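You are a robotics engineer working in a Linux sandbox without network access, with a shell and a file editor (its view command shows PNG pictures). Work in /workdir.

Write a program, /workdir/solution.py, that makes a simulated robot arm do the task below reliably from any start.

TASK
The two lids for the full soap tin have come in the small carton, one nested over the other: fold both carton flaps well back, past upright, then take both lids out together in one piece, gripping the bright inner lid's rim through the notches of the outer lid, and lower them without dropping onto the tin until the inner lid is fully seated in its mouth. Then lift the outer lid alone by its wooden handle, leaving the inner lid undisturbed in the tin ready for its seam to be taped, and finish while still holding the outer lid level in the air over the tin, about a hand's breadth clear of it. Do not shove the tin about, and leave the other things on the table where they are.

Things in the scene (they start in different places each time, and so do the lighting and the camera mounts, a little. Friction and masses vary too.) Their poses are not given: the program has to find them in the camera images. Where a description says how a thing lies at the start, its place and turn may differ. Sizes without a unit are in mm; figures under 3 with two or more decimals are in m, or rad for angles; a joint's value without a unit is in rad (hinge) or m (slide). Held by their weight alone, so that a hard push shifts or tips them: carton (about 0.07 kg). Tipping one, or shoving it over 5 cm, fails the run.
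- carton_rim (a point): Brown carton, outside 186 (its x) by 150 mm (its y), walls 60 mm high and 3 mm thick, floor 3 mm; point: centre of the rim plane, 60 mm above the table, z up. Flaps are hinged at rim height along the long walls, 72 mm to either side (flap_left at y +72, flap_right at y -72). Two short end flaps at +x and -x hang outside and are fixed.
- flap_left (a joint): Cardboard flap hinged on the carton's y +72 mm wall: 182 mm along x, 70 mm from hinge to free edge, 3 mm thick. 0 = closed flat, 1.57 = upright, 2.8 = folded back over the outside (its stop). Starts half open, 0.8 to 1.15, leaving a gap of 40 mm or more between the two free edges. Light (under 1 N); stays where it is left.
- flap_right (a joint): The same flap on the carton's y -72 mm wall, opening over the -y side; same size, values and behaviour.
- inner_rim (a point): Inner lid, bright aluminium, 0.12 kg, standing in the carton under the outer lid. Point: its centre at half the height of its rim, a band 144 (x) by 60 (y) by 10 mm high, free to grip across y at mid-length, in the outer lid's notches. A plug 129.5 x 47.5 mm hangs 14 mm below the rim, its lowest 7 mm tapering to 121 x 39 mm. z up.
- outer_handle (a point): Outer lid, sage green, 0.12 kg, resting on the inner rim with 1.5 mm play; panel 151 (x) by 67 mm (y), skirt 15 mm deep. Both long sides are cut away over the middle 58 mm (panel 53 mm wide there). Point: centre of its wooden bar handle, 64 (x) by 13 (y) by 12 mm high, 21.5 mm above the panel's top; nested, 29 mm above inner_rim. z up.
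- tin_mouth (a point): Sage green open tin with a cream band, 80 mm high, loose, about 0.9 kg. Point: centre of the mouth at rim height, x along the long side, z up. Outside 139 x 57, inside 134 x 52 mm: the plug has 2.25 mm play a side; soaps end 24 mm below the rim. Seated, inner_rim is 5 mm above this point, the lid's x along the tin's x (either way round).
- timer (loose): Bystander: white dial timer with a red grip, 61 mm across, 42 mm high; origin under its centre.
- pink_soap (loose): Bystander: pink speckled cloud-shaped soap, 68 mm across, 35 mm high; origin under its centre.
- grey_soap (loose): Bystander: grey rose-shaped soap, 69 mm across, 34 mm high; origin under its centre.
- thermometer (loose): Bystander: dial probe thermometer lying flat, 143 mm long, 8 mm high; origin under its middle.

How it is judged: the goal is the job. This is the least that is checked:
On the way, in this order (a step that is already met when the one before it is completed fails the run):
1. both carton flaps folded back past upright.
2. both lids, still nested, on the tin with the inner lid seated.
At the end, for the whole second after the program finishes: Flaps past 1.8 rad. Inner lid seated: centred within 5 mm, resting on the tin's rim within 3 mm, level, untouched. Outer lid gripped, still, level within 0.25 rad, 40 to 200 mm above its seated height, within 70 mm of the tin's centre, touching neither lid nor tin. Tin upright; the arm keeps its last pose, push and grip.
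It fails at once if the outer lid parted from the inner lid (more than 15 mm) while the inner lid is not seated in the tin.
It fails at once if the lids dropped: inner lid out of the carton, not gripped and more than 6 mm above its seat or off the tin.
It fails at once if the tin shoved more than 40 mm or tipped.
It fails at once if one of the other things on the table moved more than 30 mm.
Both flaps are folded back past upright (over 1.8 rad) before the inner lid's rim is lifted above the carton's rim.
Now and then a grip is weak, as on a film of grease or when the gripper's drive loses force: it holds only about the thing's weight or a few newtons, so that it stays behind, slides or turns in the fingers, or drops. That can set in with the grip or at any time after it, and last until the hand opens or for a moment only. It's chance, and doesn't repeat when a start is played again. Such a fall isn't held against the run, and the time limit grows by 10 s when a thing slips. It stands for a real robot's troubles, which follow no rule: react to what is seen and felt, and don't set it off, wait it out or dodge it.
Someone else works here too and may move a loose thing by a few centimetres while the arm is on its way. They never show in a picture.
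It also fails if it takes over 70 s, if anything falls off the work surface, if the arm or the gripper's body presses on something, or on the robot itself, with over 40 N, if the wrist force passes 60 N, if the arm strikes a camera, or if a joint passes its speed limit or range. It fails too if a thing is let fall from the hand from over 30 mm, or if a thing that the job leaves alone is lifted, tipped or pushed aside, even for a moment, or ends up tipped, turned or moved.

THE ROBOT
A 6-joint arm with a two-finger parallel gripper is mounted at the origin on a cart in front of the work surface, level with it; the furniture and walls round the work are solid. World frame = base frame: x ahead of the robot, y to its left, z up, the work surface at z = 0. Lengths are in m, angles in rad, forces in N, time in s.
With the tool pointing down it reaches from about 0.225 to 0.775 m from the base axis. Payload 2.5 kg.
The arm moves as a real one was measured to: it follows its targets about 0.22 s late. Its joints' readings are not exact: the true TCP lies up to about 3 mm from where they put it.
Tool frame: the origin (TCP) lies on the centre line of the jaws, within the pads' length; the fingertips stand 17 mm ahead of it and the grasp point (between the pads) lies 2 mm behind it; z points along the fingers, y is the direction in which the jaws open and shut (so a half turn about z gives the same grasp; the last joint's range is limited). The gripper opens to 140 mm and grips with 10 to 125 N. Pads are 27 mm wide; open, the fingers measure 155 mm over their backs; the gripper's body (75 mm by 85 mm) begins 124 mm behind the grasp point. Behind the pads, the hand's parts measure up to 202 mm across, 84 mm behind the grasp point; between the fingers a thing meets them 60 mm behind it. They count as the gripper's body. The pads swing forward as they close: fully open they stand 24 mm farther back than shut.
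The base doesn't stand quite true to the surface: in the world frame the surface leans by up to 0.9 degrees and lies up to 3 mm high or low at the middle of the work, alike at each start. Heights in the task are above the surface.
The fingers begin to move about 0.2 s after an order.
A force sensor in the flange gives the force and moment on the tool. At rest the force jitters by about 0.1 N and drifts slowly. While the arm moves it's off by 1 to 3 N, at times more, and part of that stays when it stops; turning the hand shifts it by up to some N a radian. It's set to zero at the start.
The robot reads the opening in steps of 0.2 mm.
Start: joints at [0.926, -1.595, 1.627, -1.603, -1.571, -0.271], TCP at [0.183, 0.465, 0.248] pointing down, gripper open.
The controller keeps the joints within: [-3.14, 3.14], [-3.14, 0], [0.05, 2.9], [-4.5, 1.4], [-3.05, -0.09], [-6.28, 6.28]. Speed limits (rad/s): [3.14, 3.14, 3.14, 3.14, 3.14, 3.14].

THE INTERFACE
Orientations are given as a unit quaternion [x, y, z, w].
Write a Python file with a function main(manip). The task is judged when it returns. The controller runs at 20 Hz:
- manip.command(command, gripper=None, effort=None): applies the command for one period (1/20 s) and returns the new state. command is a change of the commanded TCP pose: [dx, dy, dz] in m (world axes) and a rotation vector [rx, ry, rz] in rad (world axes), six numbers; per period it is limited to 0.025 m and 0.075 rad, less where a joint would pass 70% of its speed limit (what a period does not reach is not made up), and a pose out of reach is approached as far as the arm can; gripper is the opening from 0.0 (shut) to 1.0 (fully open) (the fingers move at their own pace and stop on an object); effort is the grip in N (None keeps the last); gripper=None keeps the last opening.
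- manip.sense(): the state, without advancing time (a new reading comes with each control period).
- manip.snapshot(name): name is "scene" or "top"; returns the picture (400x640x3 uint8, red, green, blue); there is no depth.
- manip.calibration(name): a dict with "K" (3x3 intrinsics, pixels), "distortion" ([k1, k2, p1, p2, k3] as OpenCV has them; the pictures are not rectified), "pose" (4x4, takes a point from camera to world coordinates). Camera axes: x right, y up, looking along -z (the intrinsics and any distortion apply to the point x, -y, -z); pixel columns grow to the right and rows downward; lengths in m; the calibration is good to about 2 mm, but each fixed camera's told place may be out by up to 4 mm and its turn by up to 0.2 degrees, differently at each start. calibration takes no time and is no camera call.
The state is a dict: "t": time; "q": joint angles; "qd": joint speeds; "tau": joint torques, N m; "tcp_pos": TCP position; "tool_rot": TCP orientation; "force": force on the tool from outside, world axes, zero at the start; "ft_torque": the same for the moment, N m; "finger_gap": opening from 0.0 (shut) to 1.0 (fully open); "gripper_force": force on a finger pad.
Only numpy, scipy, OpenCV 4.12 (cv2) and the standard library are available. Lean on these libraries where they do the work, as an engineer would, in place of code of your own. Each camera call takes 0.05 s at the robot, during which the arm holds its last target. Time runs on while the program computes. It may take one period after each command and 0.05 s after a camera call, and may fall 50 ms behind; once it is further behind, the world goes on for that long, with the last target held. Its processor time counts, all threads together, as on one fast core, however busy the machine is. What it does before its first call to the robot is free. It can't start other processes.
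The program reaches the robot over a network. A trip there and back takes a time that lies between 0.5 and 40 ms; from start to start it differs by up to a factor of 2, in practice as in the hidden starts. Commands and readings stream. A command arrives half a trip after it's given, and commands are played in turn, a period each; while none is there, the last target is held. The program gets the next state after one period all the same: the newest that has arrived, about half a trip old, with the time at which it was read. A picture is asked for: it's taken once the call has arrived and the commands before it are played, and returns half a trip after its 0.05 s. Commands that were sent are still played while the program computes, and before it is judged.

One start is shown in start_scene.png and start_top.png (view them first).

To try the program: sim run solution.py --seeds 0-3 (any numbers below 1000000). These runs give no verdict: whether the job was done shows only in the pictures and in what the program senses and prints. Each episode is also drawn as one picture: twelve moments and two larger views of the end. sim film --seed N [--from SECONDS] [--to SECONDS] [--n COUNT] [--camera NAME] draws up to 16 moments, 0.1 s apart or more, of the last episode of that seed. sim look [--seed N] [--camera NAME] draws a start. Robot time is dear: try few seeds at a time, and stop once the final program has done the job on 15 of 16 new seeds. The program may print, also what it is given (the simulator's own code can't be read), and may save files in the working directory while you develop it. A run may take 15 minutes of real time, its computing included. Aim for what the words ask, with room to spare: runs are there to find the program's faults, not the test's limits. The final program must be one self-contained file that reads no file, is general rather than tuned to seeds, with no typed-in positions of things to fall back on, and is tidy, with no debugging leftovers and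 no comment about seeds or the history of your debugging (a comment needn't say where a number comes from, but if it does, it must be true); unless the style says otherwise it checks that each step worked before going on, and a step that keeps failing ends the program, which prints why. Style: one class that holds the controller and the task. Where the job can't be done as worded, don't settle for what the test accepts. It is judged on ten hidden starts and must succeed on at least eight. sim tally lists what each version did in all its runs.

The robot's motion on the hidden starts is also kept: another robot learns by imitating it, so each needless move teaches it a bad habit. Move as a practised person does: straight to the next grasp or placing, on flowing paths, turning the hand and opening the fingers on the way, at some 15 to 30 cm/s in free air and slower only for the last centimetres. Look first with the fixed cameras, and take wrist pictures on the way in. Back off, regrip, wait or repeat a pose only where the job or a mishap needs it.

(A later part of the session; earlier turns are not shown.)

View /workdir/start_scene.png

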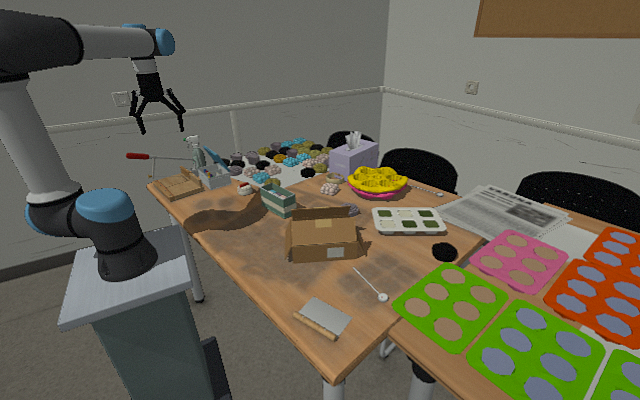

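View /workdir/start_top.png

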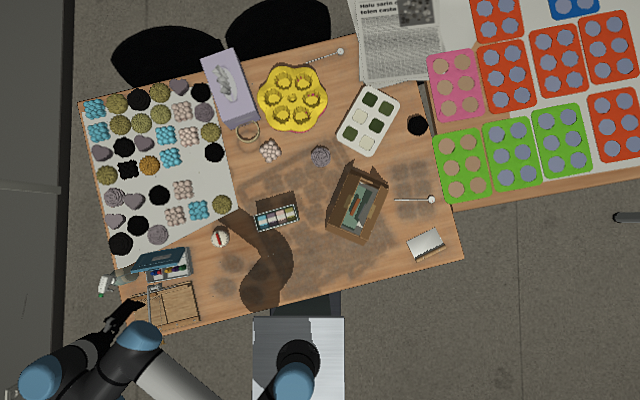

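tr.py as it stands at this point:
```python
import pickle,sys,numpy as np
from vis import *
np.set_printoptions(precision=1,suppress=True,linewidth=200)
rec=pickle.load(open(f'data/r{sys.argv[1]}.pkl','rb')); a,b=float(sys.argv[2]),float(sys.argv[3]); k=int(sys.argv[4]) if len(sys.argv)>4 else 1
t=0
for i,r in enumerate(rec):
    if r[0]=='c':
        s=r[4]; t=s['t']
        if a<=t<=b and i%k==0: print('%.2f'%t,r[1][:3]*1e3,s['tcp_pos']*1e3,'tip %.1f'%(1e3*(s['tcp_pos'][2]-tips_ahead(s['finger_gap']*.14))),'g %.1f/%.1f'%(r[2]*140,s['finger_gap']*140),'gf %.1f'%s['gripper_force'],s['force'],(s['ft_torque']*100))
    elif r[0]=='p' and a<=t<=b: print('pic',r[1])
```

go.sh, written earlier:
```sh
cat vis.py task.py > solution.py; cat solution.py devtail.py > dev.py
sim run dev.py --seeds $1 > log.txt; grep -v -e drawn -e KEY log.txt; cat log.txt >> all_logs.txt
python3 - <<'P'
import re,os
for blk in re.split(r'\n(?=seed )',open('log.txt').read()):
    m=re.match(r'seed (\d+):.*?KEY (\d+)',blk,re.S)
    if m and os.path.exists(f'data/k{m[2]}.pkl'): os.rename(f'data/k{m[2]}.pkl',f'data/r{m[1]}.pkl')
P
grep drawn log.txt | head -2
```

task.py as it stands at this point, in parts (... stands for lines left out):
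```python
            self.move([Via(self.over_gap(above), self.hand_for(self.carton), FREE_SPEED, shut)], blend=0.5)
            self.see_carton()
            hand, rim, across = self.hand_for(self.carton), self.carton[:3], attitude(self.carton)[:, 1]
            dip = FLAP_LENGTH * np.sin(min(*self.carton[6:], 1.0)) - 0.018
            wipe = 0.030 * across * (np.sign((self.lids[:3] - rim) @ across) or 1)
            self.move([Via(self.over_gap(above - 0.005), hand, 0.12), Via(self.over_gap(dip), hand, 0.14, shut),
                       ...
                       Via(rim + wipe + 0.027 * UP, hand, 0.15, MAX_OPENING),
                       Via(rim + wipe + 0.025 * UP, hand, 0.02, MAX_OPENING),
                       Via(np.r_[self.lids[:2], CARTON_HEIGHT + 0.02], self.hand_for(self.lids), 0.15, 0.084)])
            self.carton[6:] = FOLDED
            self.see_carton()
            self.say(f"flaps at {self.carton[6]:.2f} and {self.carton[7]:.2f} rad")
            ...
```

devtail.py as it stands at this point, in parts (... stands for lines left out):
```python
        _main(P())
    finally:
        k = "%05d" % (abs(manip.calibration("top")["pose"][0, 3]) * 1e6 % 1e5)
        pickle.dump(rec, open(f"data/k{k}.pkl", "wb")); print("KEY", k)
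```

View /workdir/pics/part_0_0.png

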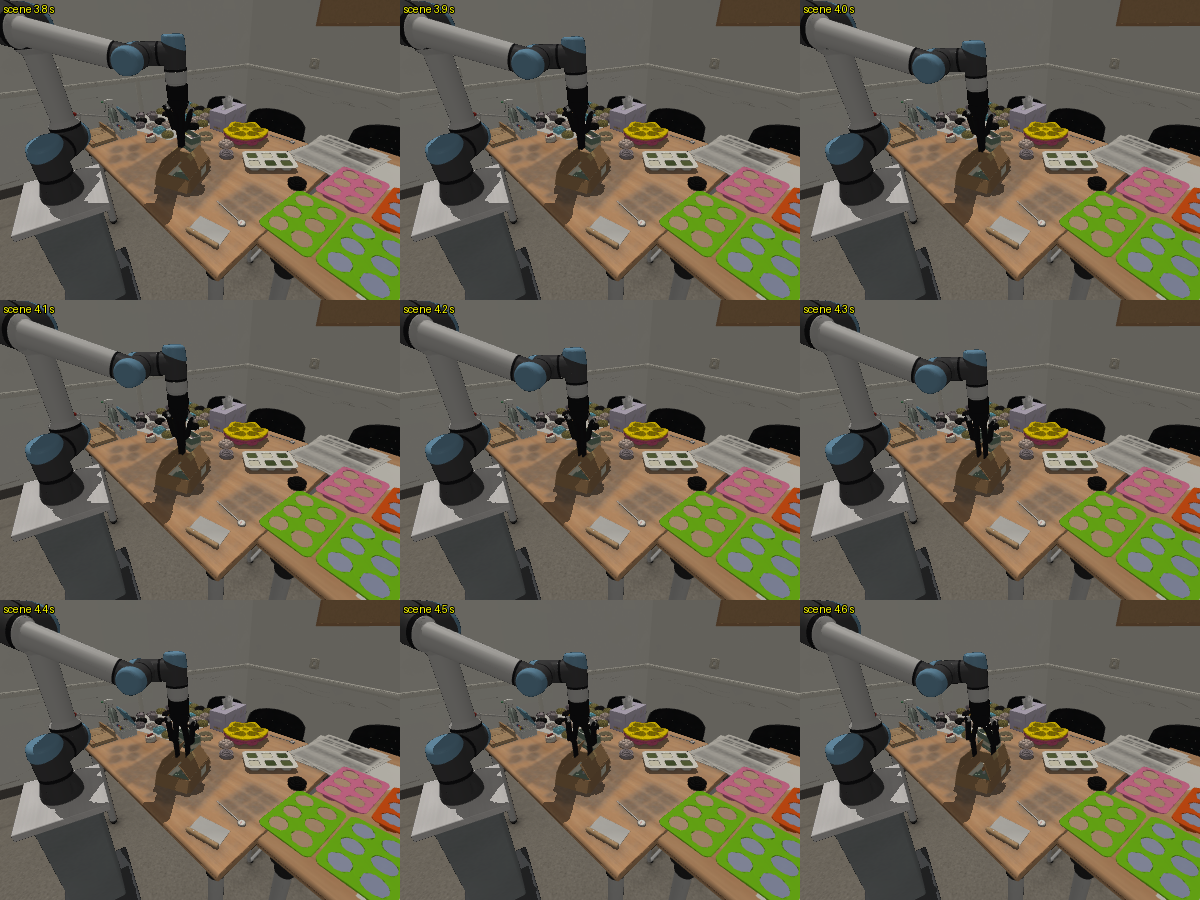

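```bash
cd /workdir; python3 - <<'E'
t=open('task.py').read()
a=t.index("            dip = FLAP"); b=t.index("            self.carton[6:] = FOLDED")
t=t[:a]+'''            dip = FLAP_LENGTH * np.sin(min(*self.carton[6:], 1.0)) - 0.015
            wipe = 0.032 * across * (np.sign((self.lids[:3] - rim) @ across) or 1)
            # The tips rise with the flaps' edges, which would wedge under the ledge on the fingers' backs.
            self.move([Via(self.over_gap(above - 0.005), hand, 0.12), Via(self.over_gap(dip + 0.004), hand, 0.16, shut),
                       Via(self.over_gap(dip), hand, 0.03, shut),
                       Via(rim + 0.050 * UP, hand, 0.12, 0.085), Via(rim + 0.050 * UP, hand, 0.12, MAX_OPENING),
                       Via(rim - wipe + 0.027 * UP, hand, 0.12, MAX_OPENING),
                       Via(rim - wipe + 0.025 * UP, hand, 0.02, MAX_OPENING),
                       Via(rim + 0.047 * UP, hand, 0.15, MAX_OPENING),
                       Via(rim + wipe + 0.027 * UP, hand, 0.12, MAX_OPENING),
                       Via(rim + wipe + 0.025 * UP, hand, 0.02, MAX_OPENING),
                       Via(np.r_[self.lids[:2], CARTON_HEIGHT + 0.02], self.hand_for(self.lids), 0.15, 0.084)])
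'''+t[b:]
open('task.py','w').write(t)
E
cat > devtail.py <<'E'


_main = main
def main(manip):
    import pickle
    k = "%05d" % (abs(manip.calibration("top")["pose"][0, 3]) * 1e6 % 1e5)
    f = open(f"data/k{k}.pkl", "wb"); print("KEY", k)
    def put(r): pickle.dump(r, f); f.flush()
    class P:
        def command(s, c, g=None, e=None):
            r = manip.command(c, g, e); put(('c', np.array(c), g, e, r)); return r
        def sense(s):
            r = manip.sense(); put(('s', r)); return r
        def snapshot(s, n):
            r = manip.snapshot(n); put(('p', n, r)); return r
        def calibration(s, n):
            r = manip.calibration(n); put(('k', n, r)); return r
    _main(P())
E
cat > ld.py <<'E'
import pickle
def load(s):
    f=open(f'data/r{s}.pkl','rb'); r=[]
    try:
        while 1: r.append(pickle.load(f))
    except Exception: return r
E
sed -i "s/^rec=pickle.load.*'rb')); /from ld import load; rec=load(sys.argv[1]); /" tr.py
bash go.sh 0-1
```

```text
seed 0: ran (16.55 s, 0.31 s of it while the program computed)
  peaks (forces smoothed over 0.04 s; joint_speed as a share of its limit): {'wrist_N': 8.46, 'joint_speed': 0.24}
  printed:
      6.5 s: flaps at 2.33 and 2.42 rad
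    held [ 0.0008 -0.0024  0.0008 -0.0023  0.     -0.0457] 0.72623485 [0.0007 0.0007 0.0007 0.0085 0.     0.0124] 0.41613543 [0.0006 0.0008 0.     0.0103 0.     0.    ]
    seated -0.0009007761447662743 [-1.13234736  0.42266814  7.18373167]
     15.2 s: done True
seed 1: ran (16.07 s, 0.33 s of it while the program computed)
  peaks (forces smoothed over 0.04 s; joint_speed as a share of its limit): {'wrist_N': 18.71, 'joint_speed': 0.38}
  printed:
      6.1 s: flaps at 2.26 and 2.42 rad
    held [-0.0043  0.0054 -0.0003 -0.0046  0.     -0.0125] 0.8059453 [0.0004 0.0007 0.0009 0.0061 0.     0.0205] 0.5557451 [0.0007 0.0009 0.     0.0105 0.     0.    ]
    seated 0.0019331273950311395 [-3.61066449  1.43155833 13.79879957]
     14.8 s: done True
2 run
seed 0 drawn, picture: /workdir/pics/film_27_0.png
seed 1 drawn, picture: /workdir/pics/film_27_1.png
```

View /workdir/pics/film_27_0.png

```bash
cd /workdir; python3 tr.py 1 3.3 17
```

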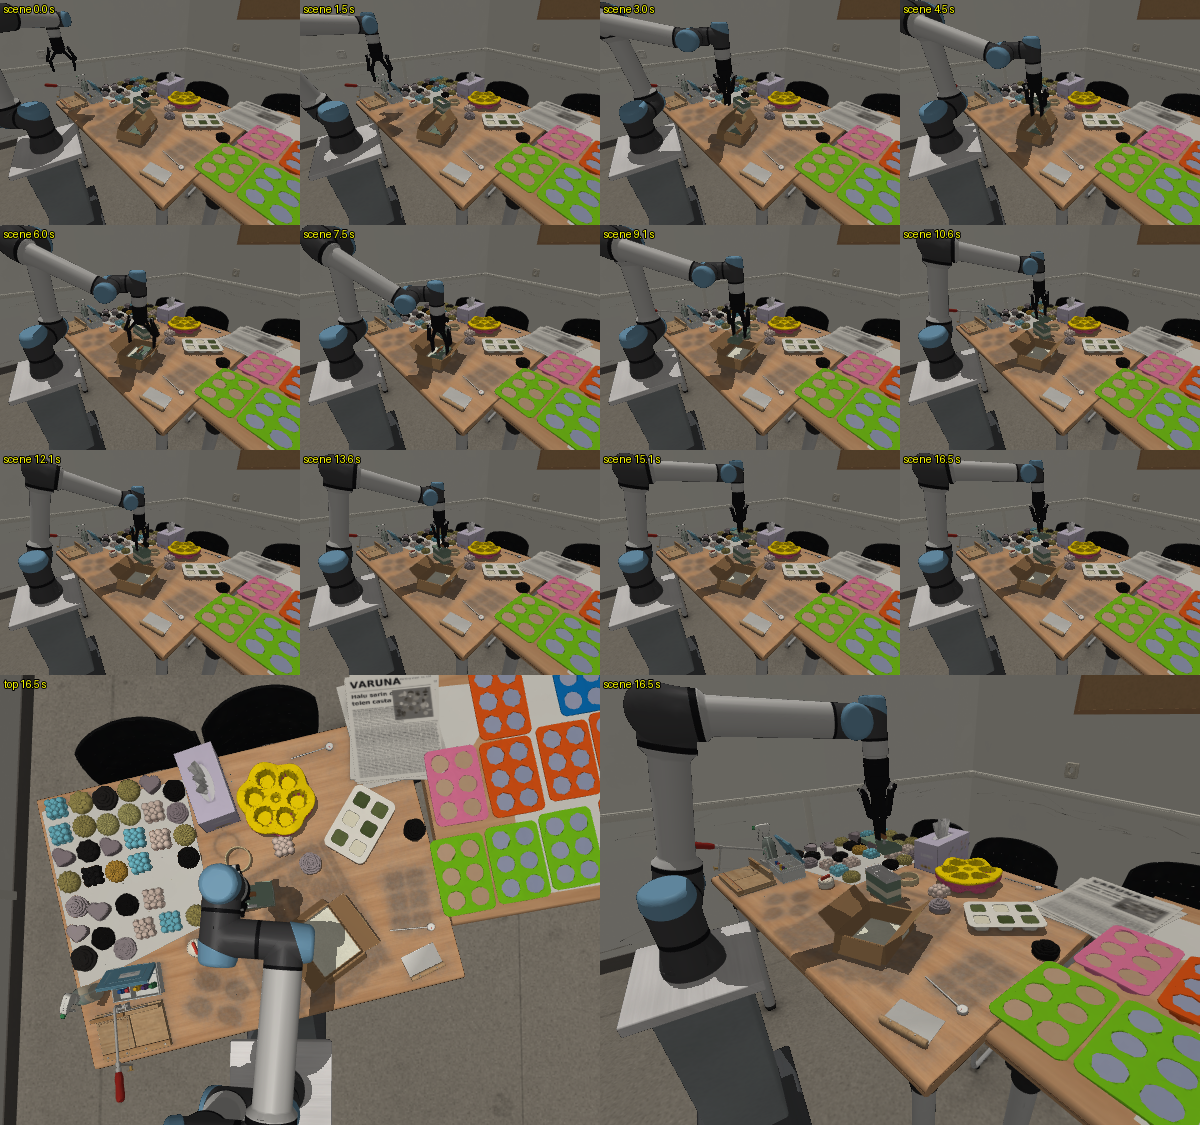

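```text
3.33 [ 0.1  0.1 -7.5] [603.  126.3 164.3] tip 147.3 g 4.0/4.0 gf 0.0 [-4.4 -0.6  0.9] [0.1 0.8 0.1]
3.38 [ 0.   0.  -7.8] [603.2 126.3 161.5] tip 144.6 g 4.0/4.0 gf 0.0 [-4.2 -0.8  0.9] [-0.3  1.2  0.8]
3.42 [ 0.   0.  -7.4] [603.4 126.4 157.5] tip 140.6 g 4.0/4.0 gf 0.0 [-3.4 -0.3  1. ] [0.3 1.4 0.3]
3.48 [ 0.   0.  -6.3] [603.6 126.5 152.4] tip 135.4 g 4.0/4.0 gf 0.0 [-3.2 -0.7  0.9] [0.1 0.3 0.7]
3.52 [-0.   0.  -4.7] [603.8 126.5 146.5] tip 129.5 g 4.3/4.0 gf 0.0 [-4.2 -0.6  0.2] [ 0.3  1.3 -0.1]
3.58 [-0.1  0.1 -2.9] [603.8 126.5 140.2] tip 123.3 g 5.5/4.0 gf 0.0 [-3.7 -0.9  0.1] [-0.8  0.   0.7]
3.62 [-0.1  0.2 -1.4] [603.8 126.6 134.2] tip 117.2 g 8.5/4.0 gf 0.0 [-3.5 -1.3 -1. ] [-0.6  1.6 -0.4]
3.67 [-0.2  0.4 -0.3] [603.8 126.6 128.7] tip 111.8 g 13.8/4.0 gf 0.0 [-4.3 -1.  -0.8] [-0.9  0.5  0.3]
3.73 [-0.3  0.6  0.3] [603.7 126.7 124.3] tip 107.3 g 20.9/4.2 gf 0.0 [-3.3 -0.5 -1. ] [-1.3  1.5 -0. ]
3.77 [-0.4  0.7  0.7] [603.5 126.8 120.9] tip 103.9 g 29.4/5.4 gf 0.0 [-3.8 -0.5 -0.7] [-0.7  1.7  1.2]
3.83 [-0.4  0.7  0.8] [603.3 127.1 118.6] tip 101.6 g 38.4/8.2 gf 0.0 [-3.7 -0.8 -1. ] [-1.3  0.9  0.5]
3.88 [-0.4  0.7  0.8] [603.2 127.5 117.2] tip 100.2 g 47.4/12.9 gf 0.0 [-4.  -0.6 -0.3] [-2.1  0.7 -0.2]
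3.92 [-0.4  0.7  0.8] [602.9 128.  116.5] tip 99.6 g 56.4/19.2 gf 0.0 [-3.8 -1.2  0.2] [-1.5  1.2  0.4]
3.98 [-0.4  0.7  0.7] [602.5 128.5 116.3] tip 99.6 g 65.4/26.8 gf 0.0 [-4.1 -1.   0.1] [-0.1  0.3 -0.5]
4.03 [-0.4  0.6  0.3] [602.3 129.  116.4] tip 100.2 g 74.4/35.2 gf 3.3 [-1.7 -7.1  5.5] [-187.1  -87.3    0.5]
4.08 [-0.3  0.5 -0.4] [602.2 129.4 117.1] tip 101.4 g 83.4/44.2 gf 1.7 [-1.9 -4.6  3.3] [-107.7  -53.     0. ]
4.12 [-0.2  0.3 -1.2] [601.8 130.2 117.4] tip 102.7 g 92.4/53.2 gf 2.4 [-2.3 -4.8  4.2] [-95.  -41.1  -0.7]
4.17 [-0.1  0.1 -2. ] [601.7 130.7 118. ] tip 104.3 g 101.4/62.2 gf 0.9 [-2.5 -2.2  2.7] [-30.7 -20.2  -0.8]
4.22 [-0.   0.  -2.5] [601.1 131.5 117.8] tip 105.4 g 110.4/71.1 gf 0.6 [-3.3 -1.7  1.1] [-9.9 -6.7 -1.4]
4.28 [-0.1  0.1 -2.7] [600.8 132.  117.1] tip 106.3 g 119.1/80.1 gf 0.5 [-3.5 -1.3  1.2] [-5.  -2.6 -1.1]
4.33 [-0.3  0.5 -2.8] [600.5 132.4 116. ] tip 107.0 g 127.0/89.1 gf 0.4 [-4.1 -1.1  1.2] [-2.8  0.7 -0.3]
4.38 [-0.8  1.3 -2.9] [600.3 132.7 114.5] tip 107.5 g 133.2/98.1 gf 0.4 [-3.9 -1.1  1.1] [-1.8  1.5 -0.4]
4.42 [-1.3  2.3 -3.1] [600.1 133.  112.5] tip 107.9 g 137.2/107.3 gf 0.3 [-4.  -2.1  0.9] [-1.2  1.2 -1.7]
4.47 [-1.9  3.3 -3.3] [599.8 133.5 110.3] tip 108.2 g 139.2/116.2 gf 0.2 [-3.8 -1.7  0.5] [-3.2 -1.2 -1.6]
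4.53 [-2.2  3.9 -3.4] [599.3 134.4 107.7] tip 108.5 g 139.9/124.8 gf 0.3 [-2.9 -1.2 -0.1] [-6.1 -1.  -1. ]
4.58 [-2.4  4.2 -3.5] [598.4 135.9 105. ] tip 108.3 g 140.0/131.9 gf 0.4 [-2.7 -1.3  1.2] [-3.8 -4.1 -2.1]
4.62 [-2.3  4.  -3.4] [597.3 138.  102. ] tip 107.3 g 140.0/136.7 gf 0.2 [-2.7 -2.1  1.2] [-12.3  -6.9  -1.1]
4.67 [-1.9  3.4 -3. ] [595.7 140.7  99. ] tip 105.1 g 140.0/139.0 gf 0.2 [-3.3 -2.2  0.7] [-11.4  -4.5  -0.4]
4.72 [-1.3  2.2 -2.2] [594.  143.8  95.8] tip 102.3 g 140.0/139.8 gf 0.2 [-3.3 -1.6  1. ] [-7.  -1.4 -0.1]
4.78 [-0.3  0.4 -0.9] [592.1 147.1  92.6] tip 99.2 g 140.0/140.0 gf 0.2 [-3.4 -1.3  1.3] [-0.6  0.6 -0.3]
4.83 [ 0.9 -1.6  0.8] [590.3 150.3  89.6] tip 96.2 g 140.0/140.0 gf 0.2 [-3.5 -0.6  0.6] [ 4.   1.6 -0.8]
4.88 [ 1.9 -3.4  2.4] [588.7 152.9  87.1] tip 93.6 g 140.0/140.0 gf 0.2 [-3.5 -0.8  0.8] [ 9.8  2.1 -2.3]
4.92 [ 2.6 -4.6  3.5] [587.7 154.5  85.3] tip 91.9 g 140.0/140.0 gf 0.2 [-4.3 -0.6 -0.2] [12.8  4.5 -2.6]
4.97 [ 3.  -5.2  3.8] [587.4 154.9  84.6] tip 91.1 g 140.0/140.0 gf 0.1 [-4.1 -1.  -0.1] [12.3  6.7 -2.3]
5.03 [ 3.  -5.2  3.1] [587.9 154.   84.8] tip 91.4 g 140.0/140.0 gf 0.0 [-4.1 -0.5 -0.5] [10.2  6.7  0. ]
5.08 [ 2.9 -5.   1.5] [589.1 151.9  86.2] tip 92.7 g 140.0/140.0 gf 0.0 [-4.6 -0.2 -0.5] [ 6.1  6.9 -0.1]
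5.12 [ 2.7 -4.8 -0.3] [591.  148.8  88.2] tip 94.7 g 140.0/140.0 gf 0.0 [-3.7 -0.5  0.4] [5.6 4.  1.5]
5.17 [ 2.6 -4.6 -1.9] [593.2 145.1  90.3] tip 96.9 g 140.0/140.0 gf 0.0 [-4.4 -0.8  0.2] [2.4 3.4 0.6]
5.22 [ 2.6 -4.5 -2.9] [595.7 140.9  92. ] tip 98.6 g 140.0/140.0 gf 0.0 [-3.8  0.1  0.4] [1.1 2.9 1.1]
5.28 [ 2.5 -4.3 -3.1] [598.2 136.6  92.9] tip 99.5 g 140.0/140.0 gf 0.3 [-3.9 -0.3 -0.3] [22.8 17.1 -0. ]
5.33 [ 2.2 -3.9 -2.9] [600.8 132.2  92.8] tip 99.4 g 140.0/140.0 gf 0.3 [-4.9 -0.1  0.6] [20.8 14.9 -0.5]
5.38 [ 1.7 -3.  -2.4] [603.3 127.8  91.9] tip 98.5 g 139.8/140.0 gf 0.3 [-4.5 -0.4 -0.5] [19.  13.6 -0.6]
5.42 [ 0.9 -1.5 -1.7] [605.8 123.5  90.3] tip 96.9 g 138.7/140.0 gf 0.3 [-4.4 -0.6 -0.5] [16.9 12.2  0.3]
5.47 [-0.1  0.2 -0.6] [608.  119.4  88.3] tip 94.9 g 136.0/140.0 gf 0.2 [-4.2 -0.5 -0.3] [13.2  9.9 -0.2]
5.53 [-1.   1.9  0.4] [610.  116.   86.3] tip 92.8 g 131.1/140.0 gf 0.2 [-3.5 -0.7  0.4] [9.1 5.9 0.3]
5.58 [-1.6  3.1  1.2] [611.4 113.3  84.5] tip 91.0 g 124.2/139.8 gf 0.2 [-3.5 -1.1  0. ] [ 3.1  2.1 -0.9]
5.62 [-2.   3.8  1.7] [612.3 111.8  83.2] tip 89.2 g 115.9/138.7 gf 0.2 [-4.2 -1.3  0.3] [-11.7  -6.2   0.8]
5.67 [-2.1  4.   1.8] [612.5 111.5  82.5] tip 87.6 g 107.1/136.2 gf 0.1 [-3.8 -1.1  0.2] [-11.6  -3.7   0.7]
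5.72 [-2.   3.8  1.7] [612.  112.4  82.5] tip 85.8 g 98.9/131.9 gf 0.0 [-3.9 -1.4 -0.3] [-8.  -3.3 -0.5]
5.78 [-1.6  3.1  1.4] [611.1 114.2  82.9] tip 84.1 g 92.3/125.9 gf 0.0 [-3.8 -1.3 -0.4] [-5.9 -1.7 -1.3]
5.83 [-1.1  2.1  1. ] [609.8 116.7  83.9] tip 82.5 g 87.6/118.3 gf 0.0 [-3.7 -1.6 -0.6] [-3.9 -1.4 -0.7]
5.88 [-0.6  1.2  0.5] [608.4 119.5  85. ] tip 81.1 g 85.1/110.0 gf 0.0 [-4.  -1.2 -0.5] [-0.9  1.2 -0.2]
5.92 [-0.2  0.4  0.2] [607.  122.3  86.2] tip 80.0 g 84.2/101.4 gf 0.0 [-4.4 -0.4 -0.8] [ 2.5  2.7 -1.3]
5.97 [-0.   0.1  0. ] [605.7 124.8  87.3] tip 79.2 g 84.0/93.8 gf 0.0 [-5.1 -1.1 -0.3] [ 3.6  4.2 -1.7]
pic top
pic scene
6.26 [-0.1  0.2 -0.2] [602.6 130.7  89.9] tip 79.8 g 84.0/84.0 gf 0.0 [-4.4 -0.8 -0.2] [-0.   2.6 -0.8]
6.31 [-0.3  0.6 -1. ] [602.5 130.9  89.9] tip 79.8 g 84.0/84.0 gf 0.0 [-4.3 -1.1 -0.1] [-0.3  3.4  1.2]
6.36 [-0.6  1.2 -2.3] [602.4 131.1  89.9] tip 79.8 g 84.0/84.0 gf 0.0 [-4.3 -1.  -0.3] [-0.7  3.1 -1. ]
6.41 [-0.8  1.6 -3.9] [602.3 131.3  89.7] tip 79.6 g 84.0/84.0 gf 0.0 [-4.4 -1.2  0.3] [-2.3  1.9 -0.9]
6.46 [-0.8  1.5 -5.4] [602.1 131.8  89.1] tip 79.0 g 84.0/84.0 gf 0.0 [-4.2 -1.2  0.2] [-3.1  1.2  0.6]
6.51 [-0.6  1.1 -6.4] [601.7 132.5  87.7] tip 77.6 g 84.0/84.0 gf 0.0 [-3.3 -1.6  0.7] [-2.5  0.5 -1.4]
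6.56 [-0.2  0.5 -6.8] [601.3 133.4  85.3] tip 75.2 g 84.0/84.0 gf 0.0 [-3.5 -0.6  0.8] [-0.7  1.1  0.1]
6.61 [-0.   0.1 -6.6] [600.8 134.5  81.9] tip 71.8 g 84.0/84.0 gf 0.0 [-4.  -1.   0.4] [-0.6  2.3 -0.4]
6.66 [ 0.  0. -6.] [600.3 135.5  77.5] tip 67.4 g 84.0/84.0 gf 0.0 [-4.4 -1.1  0.7] [2.3 2.1 0.2]
6.71 [ 0.   0.  -5.1] [599.9 136.3  72.3] tip 62.2 g 84.0/84.0 gf 0.0 [-5.1 -1.7  1.4] [1.  2.1 0.1]
6.76 [ 0.   0.  -4.1] [599.6 136.8  66.7] tip 56.7 g 84.0/84.0 gf 0.0 [-4.  -1.3  0.8] [ 0.5  2.1 -1.2]
6.81 [ 0.   0.  -3.4] [599.4 137.2  61.2] tip 51.1 g 84.0/84.0 gf 0.0 [-3.7 -0.2 -0.3] [1.  0.9 1.1]
6.86 [ 0.   0.  -2.8] [599.2 137.5  55.8] tip 45.7 g 84.0/84.0 gf 0.0 [-3.5 -0.2 -0.1] [0.9 0.9 0.1]
6.91 [ 0.   0.  -2.2] [599.  137.7  50.9] tip 40.8 g 84.0/84.0 gf 0.0 [-4.4 -1.1 -0.4] [-0.   1.9 -1. ]
6.96 [ 0.   0.  -1.6] [598.9 137.8  46.6] tip 36.5 g 84.0/84.0 gf 0.0 [-4.4 -0.4  0.5] [ 0.5  1.5 -0.7]
7.01 [ 0.   0.  -0.9] [598.9 137.9  42.8] tip 32.7 g 84.0/84.0 gf 0.0 [-4.1 -1.4  0.1] [ 0.1 -0.2 -1.2]
7.06 [ 0.   0.  -0.3] [598.8 137.9  39.6] tip 29.5 g 84.0/84.0 gf 0.0 [-3.8 -1.4 -0.4] [-0.8  1.6 -1.2]
7.11 [ 0.   0.  -0.1] [598.8 138.   37.1] tip 27.0 g 84.0/84.0 gf 0.0 [-4.4 -0.4  0.2] [-0.8  2.1 -0.4]
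7.16 [0. 0. 0.] [598.7 138.   35.1] tip 25.0 g 84.0/84.0 gf 0.0 [-4.5 -0.6 -0.4] [-1.2  2.  -0.1]
7.21 [0. 0. 0.] [598.7 138.   33.7] tip 23.6 g 84.0/84.0 gf 0.0 [-4.5 -1.4  0. ] [-0.4  1.  -0.3]
7.26 [0. 0. 0.] [598.7 138.   32.8] tip 22.7 g 55.5/84.0 gf 0.0 [-4.3 -1.2  0. ] [-0.6  2.5 -0.1]
7.31 [0. 0. 0.] [598.7 138.   32.1] tip 22.0 g 55.5/84.0 gf 0.0 [-4.4 -1.   0.6] [-0.1  1.3 -0.4]
7.36 [0. 0. 0.] [598.7 138.   31.7] tip 21.6 g 55.5/84.0 gf 0.0 [-4.6 -1.3  0.7] [-0.1  1.  -0.6]
7.41 [0. 0. 0.] [598.7 138.   31.4] tip 21.3 g 55.5/84.0 gf 0.0 [-4.3 -1.4  0.7] [-0.3  2.  -0.5]
7.46 [0. 0. 0.] [598.7 138.   31.3] tip 20.1 g 55.5/78.1 gf 0.0 [-4.3 -1.3  0.6] [-0.9  1.  -0.2]
7.51 [0. 0. 0.] [598.9 137.9  31.2] tip 18.1 g 55.5/65.9 gf 0.1 [-3.1 -4.3  2. ] [-49.8 -26.1   0.2]
7.56 [0. 0. 0.] [599.1 137.9  31.5] tip 17.4 g 55.5/58.9 gf 19.4 [-4.7 -0.9  4. ] [-3.8  8.2  0.4]
7.61 [ 0. -0.  0.] [599.  137.9  31.4] tip 17.4 g 55.5/58.9 gf 19.4 [-5.  -1.6  5.3] [-19.3  23.4   0.6]
7.66 [ 0.  -0.   0.2] [599.  137.9  31.4] tip 17.4 g 55.5/58.9 gf 19.5 [-5.5 -1.7  5.9] [-20.3  28.6   1.1]
7.71 [ 0.  -0.   0.4] [599.  137.9  31.4] tip 17.4 g 55.5/58.9 gf 19.5 [-4.9 -1.6  5.5] [-19.7  26.8   0.4]
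7.76 [ 0.  -0.   0.8] [599.  137.9  31.5] tip 17.4 g 55.5/58.9 gf 19.4 [-4.5 -1.9  4.2] [-18.7   8.7   0.6]
7.81 [ 0.  -0.   1.5] [599.  137.9  31.5] tip 17.4 g 55.5/58.9 gf 19.1 [-2.9 -1.4  1.2] [-15.4 -38.5   1.4]
7.86 [ 0.  -0.   2.4] [598.9 138.   31.6] tip 17.5 g 55.5/58.9 gf 18.9 [-4.  -1.3 -1.7] [-2.5 -3.5 -0.4]
7.91 [ 0.1 -0.   3.6] [598.6 138.   31.8] tip 17.8 g 55.5/58.9 gf 18.9 [-4.2 -1.3 -2.4] [-0.9  3.7 -0.7]
7.96 [ 0. -0.  5.] [598.5 138.   32.7] tip 18.6 g 55.5/58.9 gf 18.9 [-3.7 -1.4 -2.5] [-1.4  2.5 -0.5]
8.01 [ 0.  -0.   6.3] [598.6 138.   34.3] tip 20.2 g 55.5/58.9 gf 18.9 [-4.  -0.9 -2.5] [-0.6  2.4 -0.7]
8.06 [ 0.  -0.   7.6] [598.6 138.   36.7] tip 22.6 g 55.5/58.9 gf 18.9 [-4.7 -0.1 -2.8] [-0.7  1.9  0.4]
8.11 [ 0.  -0.   8.6] [598.6 137.9  40.1] tip 26.0 g 55.5/58.9 gf 18.9 [-3.9 -1.  -3. ] [-1.5  2.5 -0.9]
8.16 [ 0.  -0.   9.3] [598.7 137.9  44.6] tip 30.5 g 55.5/58.9 gf 18.9 [-3.2 -0.8 -3.6] [-1.3  3.4 -0.8]
8.21 [ 0.  -0.   9.8] [598.8 137.9  50.2] tip 36.1 g 55.5/58.9 gf 18.9 [-4.1 -0.2 -4. ] [0.2 2.8 0.1]
8.26 [ 0. -0. 10.] [598.9 137.9  56.9] tip 42.8 g 55.5/58.9 gf 18.9 [-4.6 -1.6 -3.2] [-0.9  3.5 -1.9]
8.31 [-0.  -0.1  9.9] [599.  137.9  64.5] tip 50.4 g 55.5/58.9 gf 18.9 [-4.5 -0.5 -2.9] [-2.1  3.4 -1.3]
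8.36 [-0.3 -0.5  9.6] [599.1 137.9  72.8] tip 58.7 g 55.5/58.9 gf 18.9 [-4.6 -1.4 -3. ] [-0.7  1.9 -0.7]
8.41 [-0.7 -1.4  8.8] [599.3 137.9  81.6] tip 67.5 g 55.5/58.9 gf 18.9 [-3.4 -0.8 -2.6] [-0.3  1.7  0.9]
8.46 [-1.4 -2.7  7.7] [599.3 137.7  90.7] tip 76.7 g 55.5/58.9 gf 18.9 [-4.1 -0.8 -2.6] [1.9 1.7 0.9]
8.51 [-2.3 -4.5  6.2] [599.2 137.3  99.9] tip 85.9 g 55.5/58.9 gf 18.9 [-3.7 -0.7 -2.6] [4.9 0.2 0.2]
8.56 [-3.3 -6.5  4.5] [598.8 136.4 108.9] tip 94.8 g 55.5/58.9 gf 18.9 [-4.  -0.1 -2.4] [ 8.1 -2.9 -0.8]
8.61 [-4.3 -8.4  2.9] [597.9 134.7 117.2] tip 103.1 g 55.5/58.9 gf 18.9 [-3.7  0.9 -2.5] [12.3 -4.3  0.7]
8.66 [ -5.1 -10.    1.5] [596.4 131.7 124.7] tip 110.6 g 55.5/58.9 gf 18.9 [-3.9  0.2 -2.3] [14.  -4.6 -0.5]
8.71 [ -5.6 -11.1   0.5] [594.2 127.4 131. ] tip 116.9 g 55.5/58.9 gf 18.9 [-3.2 -0.  -1.9] [16.1 -5.6  0.2]
8.76 [ -6.  -11.8   0. ] [591.2 121.5 136. ] tip 121.9 g 55.5/58.9 gf 18.9 [-2.7  0.2 -2. ] [14.6 -3.5  0.5]
8.81 [ -6.1 -12.   -0.2] [587.5 114.1 139.9] tip 125.8 g 55.5/58.9 gf 18.9 [-2.6 -0.3 -1.5] [13.8 -5.   0.4]
8.86 [ -6.1 -12.   -0.2] [583.2 105.4 142.7] tip 128.6 g 55.5/58.9 gf 18.9 [-3.2 -0.8 -1.1] [11.8 -4.2  0.4]
8.91 [ -6.1 -12.   -0.2] [578.4  95.7 144.5] tip 130.4 g 55.5/58.9 gf 18.9 [-4.  -0.8 -3. ] [ 7.3 -1.7 -0.6]
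8.96 [ -6.1 -12.   -0.2] [573.2  85.1 145.7] tip 131.6 g 55.5/58.9 gf 18.9 [-3.6 -0.  -2.3] [ 4.8 -0.7  1.3]
9.01 [ -6.1 -12.   -0.2] [567.6  74.  146.4] tip 132.3 g 55.5/58.9 gf 18.9 [-2.8 -0.7 -3.2] [ 2.5 -0.3  0.2]
9.06 [ -6.1 -12.   -0.2] [561.9  62.6 146.8] tip 132.7 g 55.5/58.9 gf 18.9 [-1.5 -1.  -2.6] [2.2 0.  1. ]
9.11 [ -6.1 -12.   -0.2] [556.1  51.  147. ] tip 132.9 g 55.5/58.9 gf 18.9 [-3.  -1.2 -2. ] [ 0.5 -0.   0.8]
9.16 [ -6.1 -12.   -0.2] [550.2  39.2 147. ] tip 132.9 g 55.5/58.9 gf 18.9 [-2.2 -0.4 -1.6] [0.3 0.9 0.4]
9.21 [ -6.1 -12.   -0.2] [544.2  27.3 146.9] tip 132.8 g 55.5/58.9 gf 18.9 [-1.9 -0.4 -1.2] [-0.3  0.1  0.9]
9.26 [ -6.1 -12.   -0.2] [538.2  15.4 146.8] tip 132.7 g 55.5/58.9 gf 18.9 [-1.7  0.1 -1.9] [0.5 1.  1.4]
9.31 [ -6.1 -12.   -0.2] [532.1   3.4 146.6] tip 132.5 g 55.5/58.9 gf 18.9 [-1.3 -0.1 -2.5] [-0.4  0.5  1.7]
9.36 [ -6.1 -12.   -0.2] [526.1  -8.6 146.4] tip 132.3 g 55.5/58.9 gf 18.9 [-1.7 -1.5 -2.2] [-1.   1.6 -0. ]
9.41 [ -6.1 -11.9  -0.2] [520.  -20.6 146.2] tip 132.1 g 55.5/58.9 gf 18.9 [-1.3  0.3 -3.1] [-1.5  0.8  0.3]
9.46 [ -5.8 -11.5  -0.2] [513.9 -32.6 146. ] tip 131.9 g 55.5/58.9 gf 18.9 [-1.3  0.6 -3.1] [-0.4  0.9  0. ]
9.51 [ -5.4 -10.6  -0.2] [507.8 -44.6 145.7] tip 131.6 g 55.5/58.9 gf 18.9 [-1.3  0.1 -2.4] [-1.   0.6  1.5]
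9.56 [-4.7 -9.2 -0.2] [501.8 -56.5 145.5] tip 131.4 g 55.5/58.9 gf 18.9 [-0.2  0.3 -1.8] [-3.7  2.1  0.4]
9.61 [-3.8 -7.4 -0.1] [495.9 -68.  145.2] tip 131.1 g 55.5/58.9 gf 18.9 [-1.3 -0.1 -1.8] [-6.9  2.2  0.7]
9.66 [-2.8 -5.4 -0.1] [490.2 -79.  145. ] tip 130.9 g 55.5/58.9 gf 18.9 [-0.4 -1.1 -2.3] [-10.5   4.7   0.5]
9.71 [-1.8 -3.5 -0.1] [485.  -89.2 144.8] tip 130.7 g 55.5/58.9 gf 18.9 [-0.4 -0.  -1.7] [-13.2   6.7   1.4]
9.76 [-1. -2. -0.] [480.3 -98.1 144.6] tip 130.5 g 55.5/58.9 gf 18.9 [-0.3 -0.9 -1.9] [-16.7   7.8   0.9]
9.81 [-0.4 -0.8 -0. ] [ 476.3 -105.6  144.4] tip 130.3 g 55.5/58.9 gf 18.9 [ 0.1 -1.  -1.3] [-16.6   8.4   0.6]
9.86 [-0.1 -0.2 -0. ] [ 473.1 -111.6  144.3] tip 130.2 g 55.5/58.9 gf 18.9 [-0.1 -0.8 -2.4] [-17.1   9.8   0.2]
9.91 [-0. -0. -0.] [ 470.6 -116.2  144.2] tip 130.1 g 55.5/58.9 gf 18.9 [-0.6 -0.4 -2.2] [-14.6   7.1   2.1]
9.96 [0. 0. 0.] [ 468.8 -119.5  144.1] tip 130.0 g 55.5/58.9 gf 18.9 [-0.2 -0.5 -2.7] [-12.    6.4   0.1]
10.01 [0. 0. 0.] [ 467.5 -121.8  144. ] tip 129.9 g 55.5/58.9 gf 18.9 [ 0.3  0.1 -2.2] [-8.7  5.3 -0.1]
10.06 [0. 0. 0.] [ 466.7 -123.3  144. ] tip 129.9 g 55.5/58.9 gf 18.9 [ 0.6  0.5 -2. ] [-6.2  3.5 -0.3]
10.11 [0. 0. 0.] [ 466.1 -124.3  144. ] tip 129.9 g 55.5/58.9 gf 18.9 [ 0.1  0.3 -1.6] [-4.2  1.4 -0.4]
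10.16 [0. 0. 0.] [ 465.7 -125.   143.9] tip 129.9 g 55.5/58.9 gf 18.9 [ 0.6  0.  -1.8] [-2.   1.7 -0.9]
pic top
pic scene
10.34 [ 0.1 -0.1 -0.4] [ 465.2 -125.9  143.9] tip 129.8 g 55.5/58.9 gf 18.9 [ 0.9  0.5 -2.3] [-0.1  0.2 -0.2]
10.39 [ 0.4 -0.6 -1.5] [ 465.1 -126.   143.9] tip 129.8 g 55.5/58.9 gf 18.9 [ 0.6  0.4 -2.3] [-0.6  0.1 -0.8]
10.44 [ 0.9 -1.2 -3. ] [ 465.1 -126.1  143.8] tip 129.7 g 55.5/58.9 gf 18.9 [ 0.8  0.5 -1.6] [ 0.5  0.2 -0.1]
10.49 [ 1.1 -1.5 -4.1] [ 465.2 -126.3  143.5] tip 129.4 g 55.5/58.9 gf 18.9 [ 0.6  0.8 -1.6] [2.7 1.4 0.1]
10.54 [ 1.  -1.3 -4.4] [ 465.6 -126.7  142.5] tip 128.4 g 55.5/58.9 gf 18.9 [ 0.1  0.7 -2. ] [ 2.4  3.  -0. ]
10.59 [ 0.6 -0.8 -4.2] [ 466.1 -127.4  140.8] tip 126.7 g 55.5/58.9 gf 18.9 [ 0.6  0.6 -1.8] [ 1.4  1.5 -0.4]
10.64 [ 0.2 -0.3 -4.1] [ 466.7 -128.3  138.4] tip 124.3 g 55.5/58.9 gf 18.9 [ 0.1  0.1 -1.7] [0.8 0.2 0.3]
10.69 [ 0.  -0.1 -4. ] [ 467.4 -129.2  135.3] tip 121.2 g 55.5/58.9 gf 18.9 [ 0. -0. -2.] [-0.8 -0.  -0.5]
10.74 [ 0.   0.  -3.7] [ 468.  -130.   131.9] tip 117.8 g 55.5/58.9 gf 18.9 [ 0.7  0.2 -1.7] [-3.  -2.2 -0.2]
10.79 [ 0.   0.  -2.8] [ 468.5 -130.7  128.3] tip 114.2 g 55.5/58.9 gf 18.9 [ 0.3  0.7 -1.5] [-1.3 -2.3 -0.2]
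10.84 [ 0.   0.  -1.5] [ 468.8 -131.2  124.6] tip 110.5 g 55.5/58.9 gf 18.9 [ 0.1  0.8 -1.8] [-1.4 -2.1  0. ]
10.89 [ 0.   0.  -0.4] [ 469.  -131.5  121. ] tip 106.9 g 55.5/58.9 gf 18.9 [ 0.4  0.5 -2.3] [-0.9 -1.   0.1]
10.94 [ 0.  0. -0.] [ 469.2 -131.7  117.9] tip 103.8 g 55.5/58.9 gf 18.9 [ 0.3  0.7 -2. ] [-1.5 -0.1 -0.5]
10.99 [ 0.  0. -1.] [ 469.2 -131.8  115.4] tip 101.3 g 55.5/58.9 gf 18.9 [ 0.7  0.3 -2.3] [-0.5 -1.5  0.2]
11.04 [ 0.  0. -1.] [ 469.3 -131.9  113.6] tip 99.5 g 55.5/58.9 gf 18.9 [ 0.1  0.2 -2.2] [-1.2 -1.8  0.7]
11.09 [ 0.  0. -1.] [ 469.3 -131.9  112.1] tip 98.1 g 55.5/58.9 gf 18.9 [-0.   0.2 -2.1] [-0.4 -0.6 -0.4]
11.14 [ 0.  0. -1.] [ 469.4 -132.   110.9] tip 96.8 g 55.5/58.9 gf 18.9 [ 0.4  0.3 -2.4] [-1.3 -0.6 -0.1]
11.19 [ 0.  0. -1.] [ 469.4 -132.   109.8] tip 95.7 g 55.5/58.9 gf 18.9 [ 0.2  0.4 -1.6] [-0.2 -0.9 -0.4]
11.24 [ 0.  0. -1.] [ 469.4 -132.   108.7] tip 94.6 g 55.5/58.9 gf 18.9 [-0.   0.2 -2.2] [-0.9 -0.   0. ]
11.29 [ 0.  0. -1.] [ 469.4 -132.   107.6] tip 93.6 g 55.5/58.9 gf 18.9 [ 0.4 -0.2 -2. ] [-0.9 -0.5 -1. ]
11.34 [ 0.  0. -1.] [ 469.4 -132.   106.6] tip 92.5 g 55.5/58.9 gf 18.9 [ 0.1  0.6 -1.9] [ 0.4 -1.   0.7]
11.39 [ 0.  0. -1.] [ 469.4 -132.   105.6] tip 91.5 g 55.5/58.9 gf 18.9 [ 0.9  0.3 -2. ] [-0.2 -0.2 -0.5]
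11.44 [ 0.  0. -1.] [ 469.4 -132.1  104.6] tip 90.5 g 55.5/58.9 gf 18.9 [ 0.3 -0.3 -2. ] [ 0.1 -1.1 -1.1]
11.49 [ 0.  0. -1.] [ 469.4 -132.   103.6] tip 89.5 g 55.5/58.9 gf 18.9 [ 0.6 -0.  -2. ] [-0.3 -1.5 -0.4]
11.54 [ 0.  0. -1.] [ 469.4 -132.1  102.6] tip 88.5 g 55.5/58.9 gf 18.9 [ 0.1  0.2 -1.8] [-0.2 -1.5 -0.4]
11.59 [ 0.  0. -1.] [ 469.4 -132.1  101.6] tip 87.5 g 55.5/58.9 gf 18.9 [ 0.1  0.2 -1.9] [-0.7 -0.7 -0. ]
11.64 [ 0.  0. -1.] [ 469.4 -132.1  100.6] tip 86.5 g 55.5/58.9 gf 18.9 [ 0.4  0.  -2. ] [-0.9 -0.7 -0.3]
11.69 [ 0.  0. -1.] [ 469.4 -132.1   99.6] tip 85.5 g 55.5/58.9 gf 18.9 [-0.   0.  -2.4] [-0.6 -0.1 -0.4]
11.74 [ 0.   0.  -0.3] [ 469.4 -132.1   98.6] tip 84.5 g 55.5/58.9 gf 18.9 [ 0.6  0.1 -2.1] [-0.3  0.7 -0.8]
11.79 [ 0.   0.  -0.3] [ 469.4 -132.    97.6] tip 83.5 g 55.5/58.9 gf 18.9 [ 0.2  0.2 -2.3] [-1.   0.3  0.8]
11.84 [ 0.   0.  -0.3] [ 469.4 -132.    96.7] tip 82.6 g 55.5/58.9 gf 18.9 [-0.  -0.5 -1.7] [ 0.2 -0.2 -0.5]
11.89 [ 0.   0.  -0.3] [ 469.4 -132.1   96. ] tip 81.9 g 55.5/58.9 gf 20.0 [-2.6  1.7 11.5] [ 77.3 135.5  -0.2]
11.94 [-0.1  0.1  2.1] [ 469.7 -132.2   96. ] tip 81.9 g 55.5/58.9 gf 20.3 [-3.1  1.8 16.6] [ 93.3 160.4  -1.7]
11.99 [0. 0. 0.] [ 469.9 -132.3   95.9] tip 81.8 g 74.0/58.9 gf 20.6 [-3.4  2.1 20.5] [111.4 194.4  -1.2]
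12.04 [0. 0. 0.] [ 469.9 -132.3   96. ] tip 81.9 g 74.0/58.9 gf 20.2 [-2.2  1.4 15.3] [ 78.7 137.1  -1.1]
12.09 [0. 0. 0.] [ 469.9 -132.3   96.1] tip 82.0 g 74.0/58.9 gf 19.8 [-0.5  0.4 10.1] [39.  62.  -0.8]
12.14 [0. 0. 0.] [ 469.8 -132.3   96.1] tip 82.0 g 74.0/58.9 gf 19.6 [ 0.3 -0.1  6.3] [13.3 12.  -0.7]
12.19 [0. 0. 0.] [ 469.7 -132.2   96. ] tip 82.7 g 74.0/64.8 gf 0.0 [0.  0.2 0.4] [-0.5  1.3  0.6]
12.24 [ 0.  -0.   0.4] [ 469.5 -132.1   95.9] tip 83.9 g 74.0/73.5 gf 0.0 [0.2 0.2 0.5] [ 1.1 -0.1 -0.6]
12.29 [ 0.  -0.   1.7] [ 469.5 -132.1   95.9] tip 84.0 g 74.0/73.9 gf 0.0 [0.3 0.3 0.6] [ 0.8 -0.4 -0.5]
12.34 [ 0.  -0.   3.3] [ 469.4 -132.    96. ] tip 84.1 g 74.0/73.9 gf 0.0 [ 0.3 -0.   0. ] [ 1.1 -0.1 -1.3]
12.39 [ 0.1 -0.   4.6] [ 469.4 -132.    96.5] tip 84.5 g 74.0/73.9 gf 0.0 [ 0.5 -0.1 -0.3] [-0.2 -0.5 -0.1]
12.44 [ 0.1 -0.   4.6] [ 469.4 -132.    97.5] tip 85.6 g 73.1/73.9 gf 0.0 [ 0.1 -0.1  0.2] [ 0.3 -0.3  0.8]
12.49 [ 0.  -0.   3.6] [ 469.4 -132.    99.4] tip 87.5 g 70.0/73.9 gf 0.0 [-0.1  0.5  0. ] [-0.8  0.3 -0.1]
12.54 [ 0.  -0.   2.2] [ 469.5 -132.1  102.1] tip 90.2 g 63.8/73.9 gf 0.0 [-0.1  0.4 -0.2] [-0.6 -0.2  0.1]
12.59 [ 0.  -0.   1.3] [ 469.6 -132.1  105.2] tip 93.3 g 55.6/73.9 gf 0.0 [ 0.5  1.3 -0.1] [-0.1 -0.7  0.6]
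12.64 [0.  0.  0.9] [ 469.7 -132.2  108.3] tip 96.3 g 46.7/73.2 gf 0.0 [0.1 0.6 0.3] [-0.1  0.1  1. ]
12.69 [0.  0.  0.8] [ 469.7 -132.2  111.1] tip 98.6 g 38.8/70.4 gf 0.0 [-0.1  0.5  0.4] [-0.6  0.2  0.7]
12.74 [0.  0.  0.6] [ 469.8 -132.3  113.4] tip 100.1 g 33.3/65.1 gf 0.0 [-0.2 -0.1  0.5] [ 0.1 -0.5  0.7]
12.79 [0.  0.  0.3] [ 469.8 -132.3  115.2] tip 101.0 g 30.6/58.0 gf 0.0 [-0.2  0.2 -0.2] [-1.1 -0.3 -0. ]
12.84 [0.  0.  0.1] [ 469.8 -132.3  116.7] tip 101.6 g 30.0/49.8 gf 0.0 [ 0.7  0.4 -0.3] [-0.6 -0.6 -0.9]
12.89 [0. 0. 0.] [ 469.8 -132.3  117.9] tip 102.0 g 0.0/41.1 gf 0.0 [ 0.7  0.3 -0.5] [-0.3 -0.8 -0.8]
12.94 [0. 0. 0.] [ 469.8 -132.2  118.7] tip 102.4 g 0.0/34.3 gf 0.0 [ 0.6  0.5 -0.2] [-0.4 -0.3 -0.6]
12.99 [0. 0. 0.] [ 469.8 -132.2  119.3] tip 102.8 g 0.0/31.0 gf 0.0 [ 0.7 -0.  -0.2] [-1.7 -0.2 -1. ]
13.04 [0. 0. 0.] [ 469.8 -132.2  119.7] tip 103.1 g 0.0/30.1 gf 0.0 [0.3 0.1 0. ] [-0.3 -0.2 -0.4]
13.09 [0. 0. 0.] [ 469.8 -132.2  119.9] tip 103.2 g 0.0/24.0 gf 0.0 [ 0.6  0.5 -0.4] [-1.  -0.2 -0.3]
13.14 [0. 0. 0.] [ 469.7 -132.2  120.1] tip 103.1 g 0.0/12.1 gf 14.4 [ 6.  -0.9  8.4] [-14.2 -78.6   2.8]
13.19 [0. 0. 0.] [ 469.8 -132.3  120.3] tip 103.3 g 0.0/11.6 gf 27.0 [ 0.2  0.1 -0.6] [-1.5 -4.  -0. ]
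13.24 [0.  0.  0.1] [ 469.7 -132.2  120.3] tip 103.3 g 0.0/11.6 gf 27.0 [ 0.3 -0.1 -0.4] [-2.4 -2.6 -0. ]
13.29 [0.  0.  0.4] [ 469.7 -132.2  120.3] tip 103.3 g 0.0/11.6 gf 27.0 [ 0.2  0.3 -0.7] [-2.3 -1.4 -0.4]
13.34 [0.  0.  0.9] [ 469.7 -132.2  120.3] tip 103.3 g 0.0/11.6 gf 26.9 [ 0.3  0.5 -1. ] [-0.1 -0.3 -0.8]
13.39 [0.  0.  1.6] [ 469.7 -132.2  120.4] tip 103.4 g 0.0/11.6 gf 26.9 [ 0.2  0.4 -1.2] [-0.7  1.   0.3]
13.44 [-0.   0.   2.1] [ 469.6 -132.2  120.7] tip 103.7 g 0.0/11.6 gf 26.9 [ 0.1  0.2 -1.3] [-1.2 -0.  -0.1]
13.49 [0.  0.  2.4] [ 469.6 -132.2  121.3] tip 104.3 g 0.0/11.6 gf 26.9 [ 0.2  0.4 -1.2] [-0.3 -0.8 -0.5]
13.54 [0.  0.  2.7] [ 469.6 -132.2  122.3] tip 105.3 g 0.0/11.6 gf 26.9 [ 0.4  0.5 -1.3] [ 0.1 -0.5  0.1]
13.59 [0.  0.  3.3] [ 469.6 -132.2  123.6] tip 106.6 g 0.0/11.6 gf 26.9 [ 0.4 -0.2 -1.7] [-0.5  0.4 -0.3]
13.64 [0.  0.  4.5] [ 469.6 -132.2  125.3] tip 108.3 g 0.0/11.6 gf 26.9 [ 0.4  0.2 -2. ] [-1.1 -0.  -0.7]
13.69 [0. 0. 6.] [ 469.6 -132.2  127.5] tip 110.5 g 0.0/11.6 gf 26.9 [ 0.4  0.5 -2. ] [-1.3  0.8  0.3]
13.74 [0.  0.  7.3] [ 469.6 -132.2  130.2] tip 113.2 g 0.0/11.6 gf 26.9 [ 0.6  0.2 -1.6] [-1.2  0.4 -0.2]
13.79 [0.  0.  8.1] [ 469.6 -132.2  133.7] tip 116.7 g 0.0/11.6 gf 26.9 [ 0.8  0.4 -2.5] [-1.3 -0.1 -0.5]
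13.84 [0.  0.  8.5] [ 469.7 -132.2  138.2] tip 121.2 g 0.0/11.6 gf 26.9 [ 0.2  0.4 -2.7] [-0.4  0.6  1.2]
13.89 [0.  0.  8.5] [ 469.7 -132.2  143.6] tip 126.6 g 0.0/11.6 gf 26.9 [-0.  -0.4 -2.3] [-1.4  0.3  1.1]
13.94 [0.  0.  8.5] [ 469.8 -132.3  149.9] tip 132.9 g 0.0/11.6 gf 26.9 [ 0.2  0.4 -1.9] [-0.1 -0.2 -0.5]
13.99 [0.  0.  8.5] [ 469.9 -132.3  156.9] tip 139.9 g 0.0/11.6 gf 26.9 [ 1.2 -0.1 -1.5] [-0.5  0.3 -0.6]
14.04 [0.  0.  8.4] [ 470.  -132.4  164.5] tip 147.5 g 0.0/11.6 gf 26.9 [ 0.6 -0.1 -0.9] [-0.6 -0.4  0.4]
14.09 [0.  0.  7.9] [ 470.  -132.4  172.3] tip 155.3 g 0.0/11.6 gf 26.9 [ 0.5  0.7 -1.2] [-1.5  0.6 -0.1]
14.14 [0.  0.  6.7] [ 470.1 -132.4  180.4] tip 163.4 g 0.0/11.6 gf 26.9 [ 0.3  0.5 -1. ] [-1.4  1.  -0.8]
14.19 [0.  0.  4.8] [ 470.1 -132.5  188.5] tip 171.5 g 0.0/11.6 gf 26.9 [ 1.4 -0.1  0.1] [ 0.1 -0.5  0.2]
14.24 [0.  0.  2.8] [ 470.2 -132.5  196.3] tip 179.3 g 0.0/11.6 gf 26.9 [ 0.2  0.2 -0.1] [-1.1 -0.4 -0.5]
14.29 [0.  0.  1.1] [ 470.2 -132.5  203.5] tip 186.5 g 0.0/11.6 gf 26.9 [-0.   0.8 -0.1] [-1.5  0.6  1.2]
14.34 [0.  0.  0.2] [ 470.2 -132.5  209.7] tip 192.7 g 0.0/11.6 gf 26.9 [-0.3  0.1 -0. ] [-1.3  0.3  0.8]
14.39 [0. 0. 0.] [ 470.1 -132.5  214.6] tip 197.6 g 0.0/11.6 gf 26.9 [-0.  -0.  -0.3] [-0.8  1.7  0.2]
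14.44 [0. 0. 0.] [ 470.  -132.4  218.3] tip 201.3 g 0.0/11.6 gf 26.9 [-0.2  0.7 -1.5] [-1.4  0.4  1.4]
14.49 [0. 0. 0.] [ 470.  -132.4  220.8] tip 203.8 g 0.0/11.6 gf 26.9 [ 0.1  0.7 -0.8] [0.1 0.4 0.6]
14.54 [0. 0. 0.] [ 469.9 -132.3  222.5] tip 205.5 g 0.0/11.6 gf 26.9 [ 0.4  0.8 -0.9] [-0.4 -0.4 -0.5]
14.59 [0. 0. 0.] [ 469.8 -132.3  223.7] tip 206.7 g 0.0/11.6 gf 26.9 [ 0.5  0.8 -1.2] [-0.7  0.9 -0.2]
14.64 [0. 0. 0.] [ 469.8 -132.2  224.4] tip 207.4 g 0.0/11.6 gf 26.9 [ 0.3  0.8 -0.9] [ 0.  -0.8  0.8]
pic top
pic scene
```

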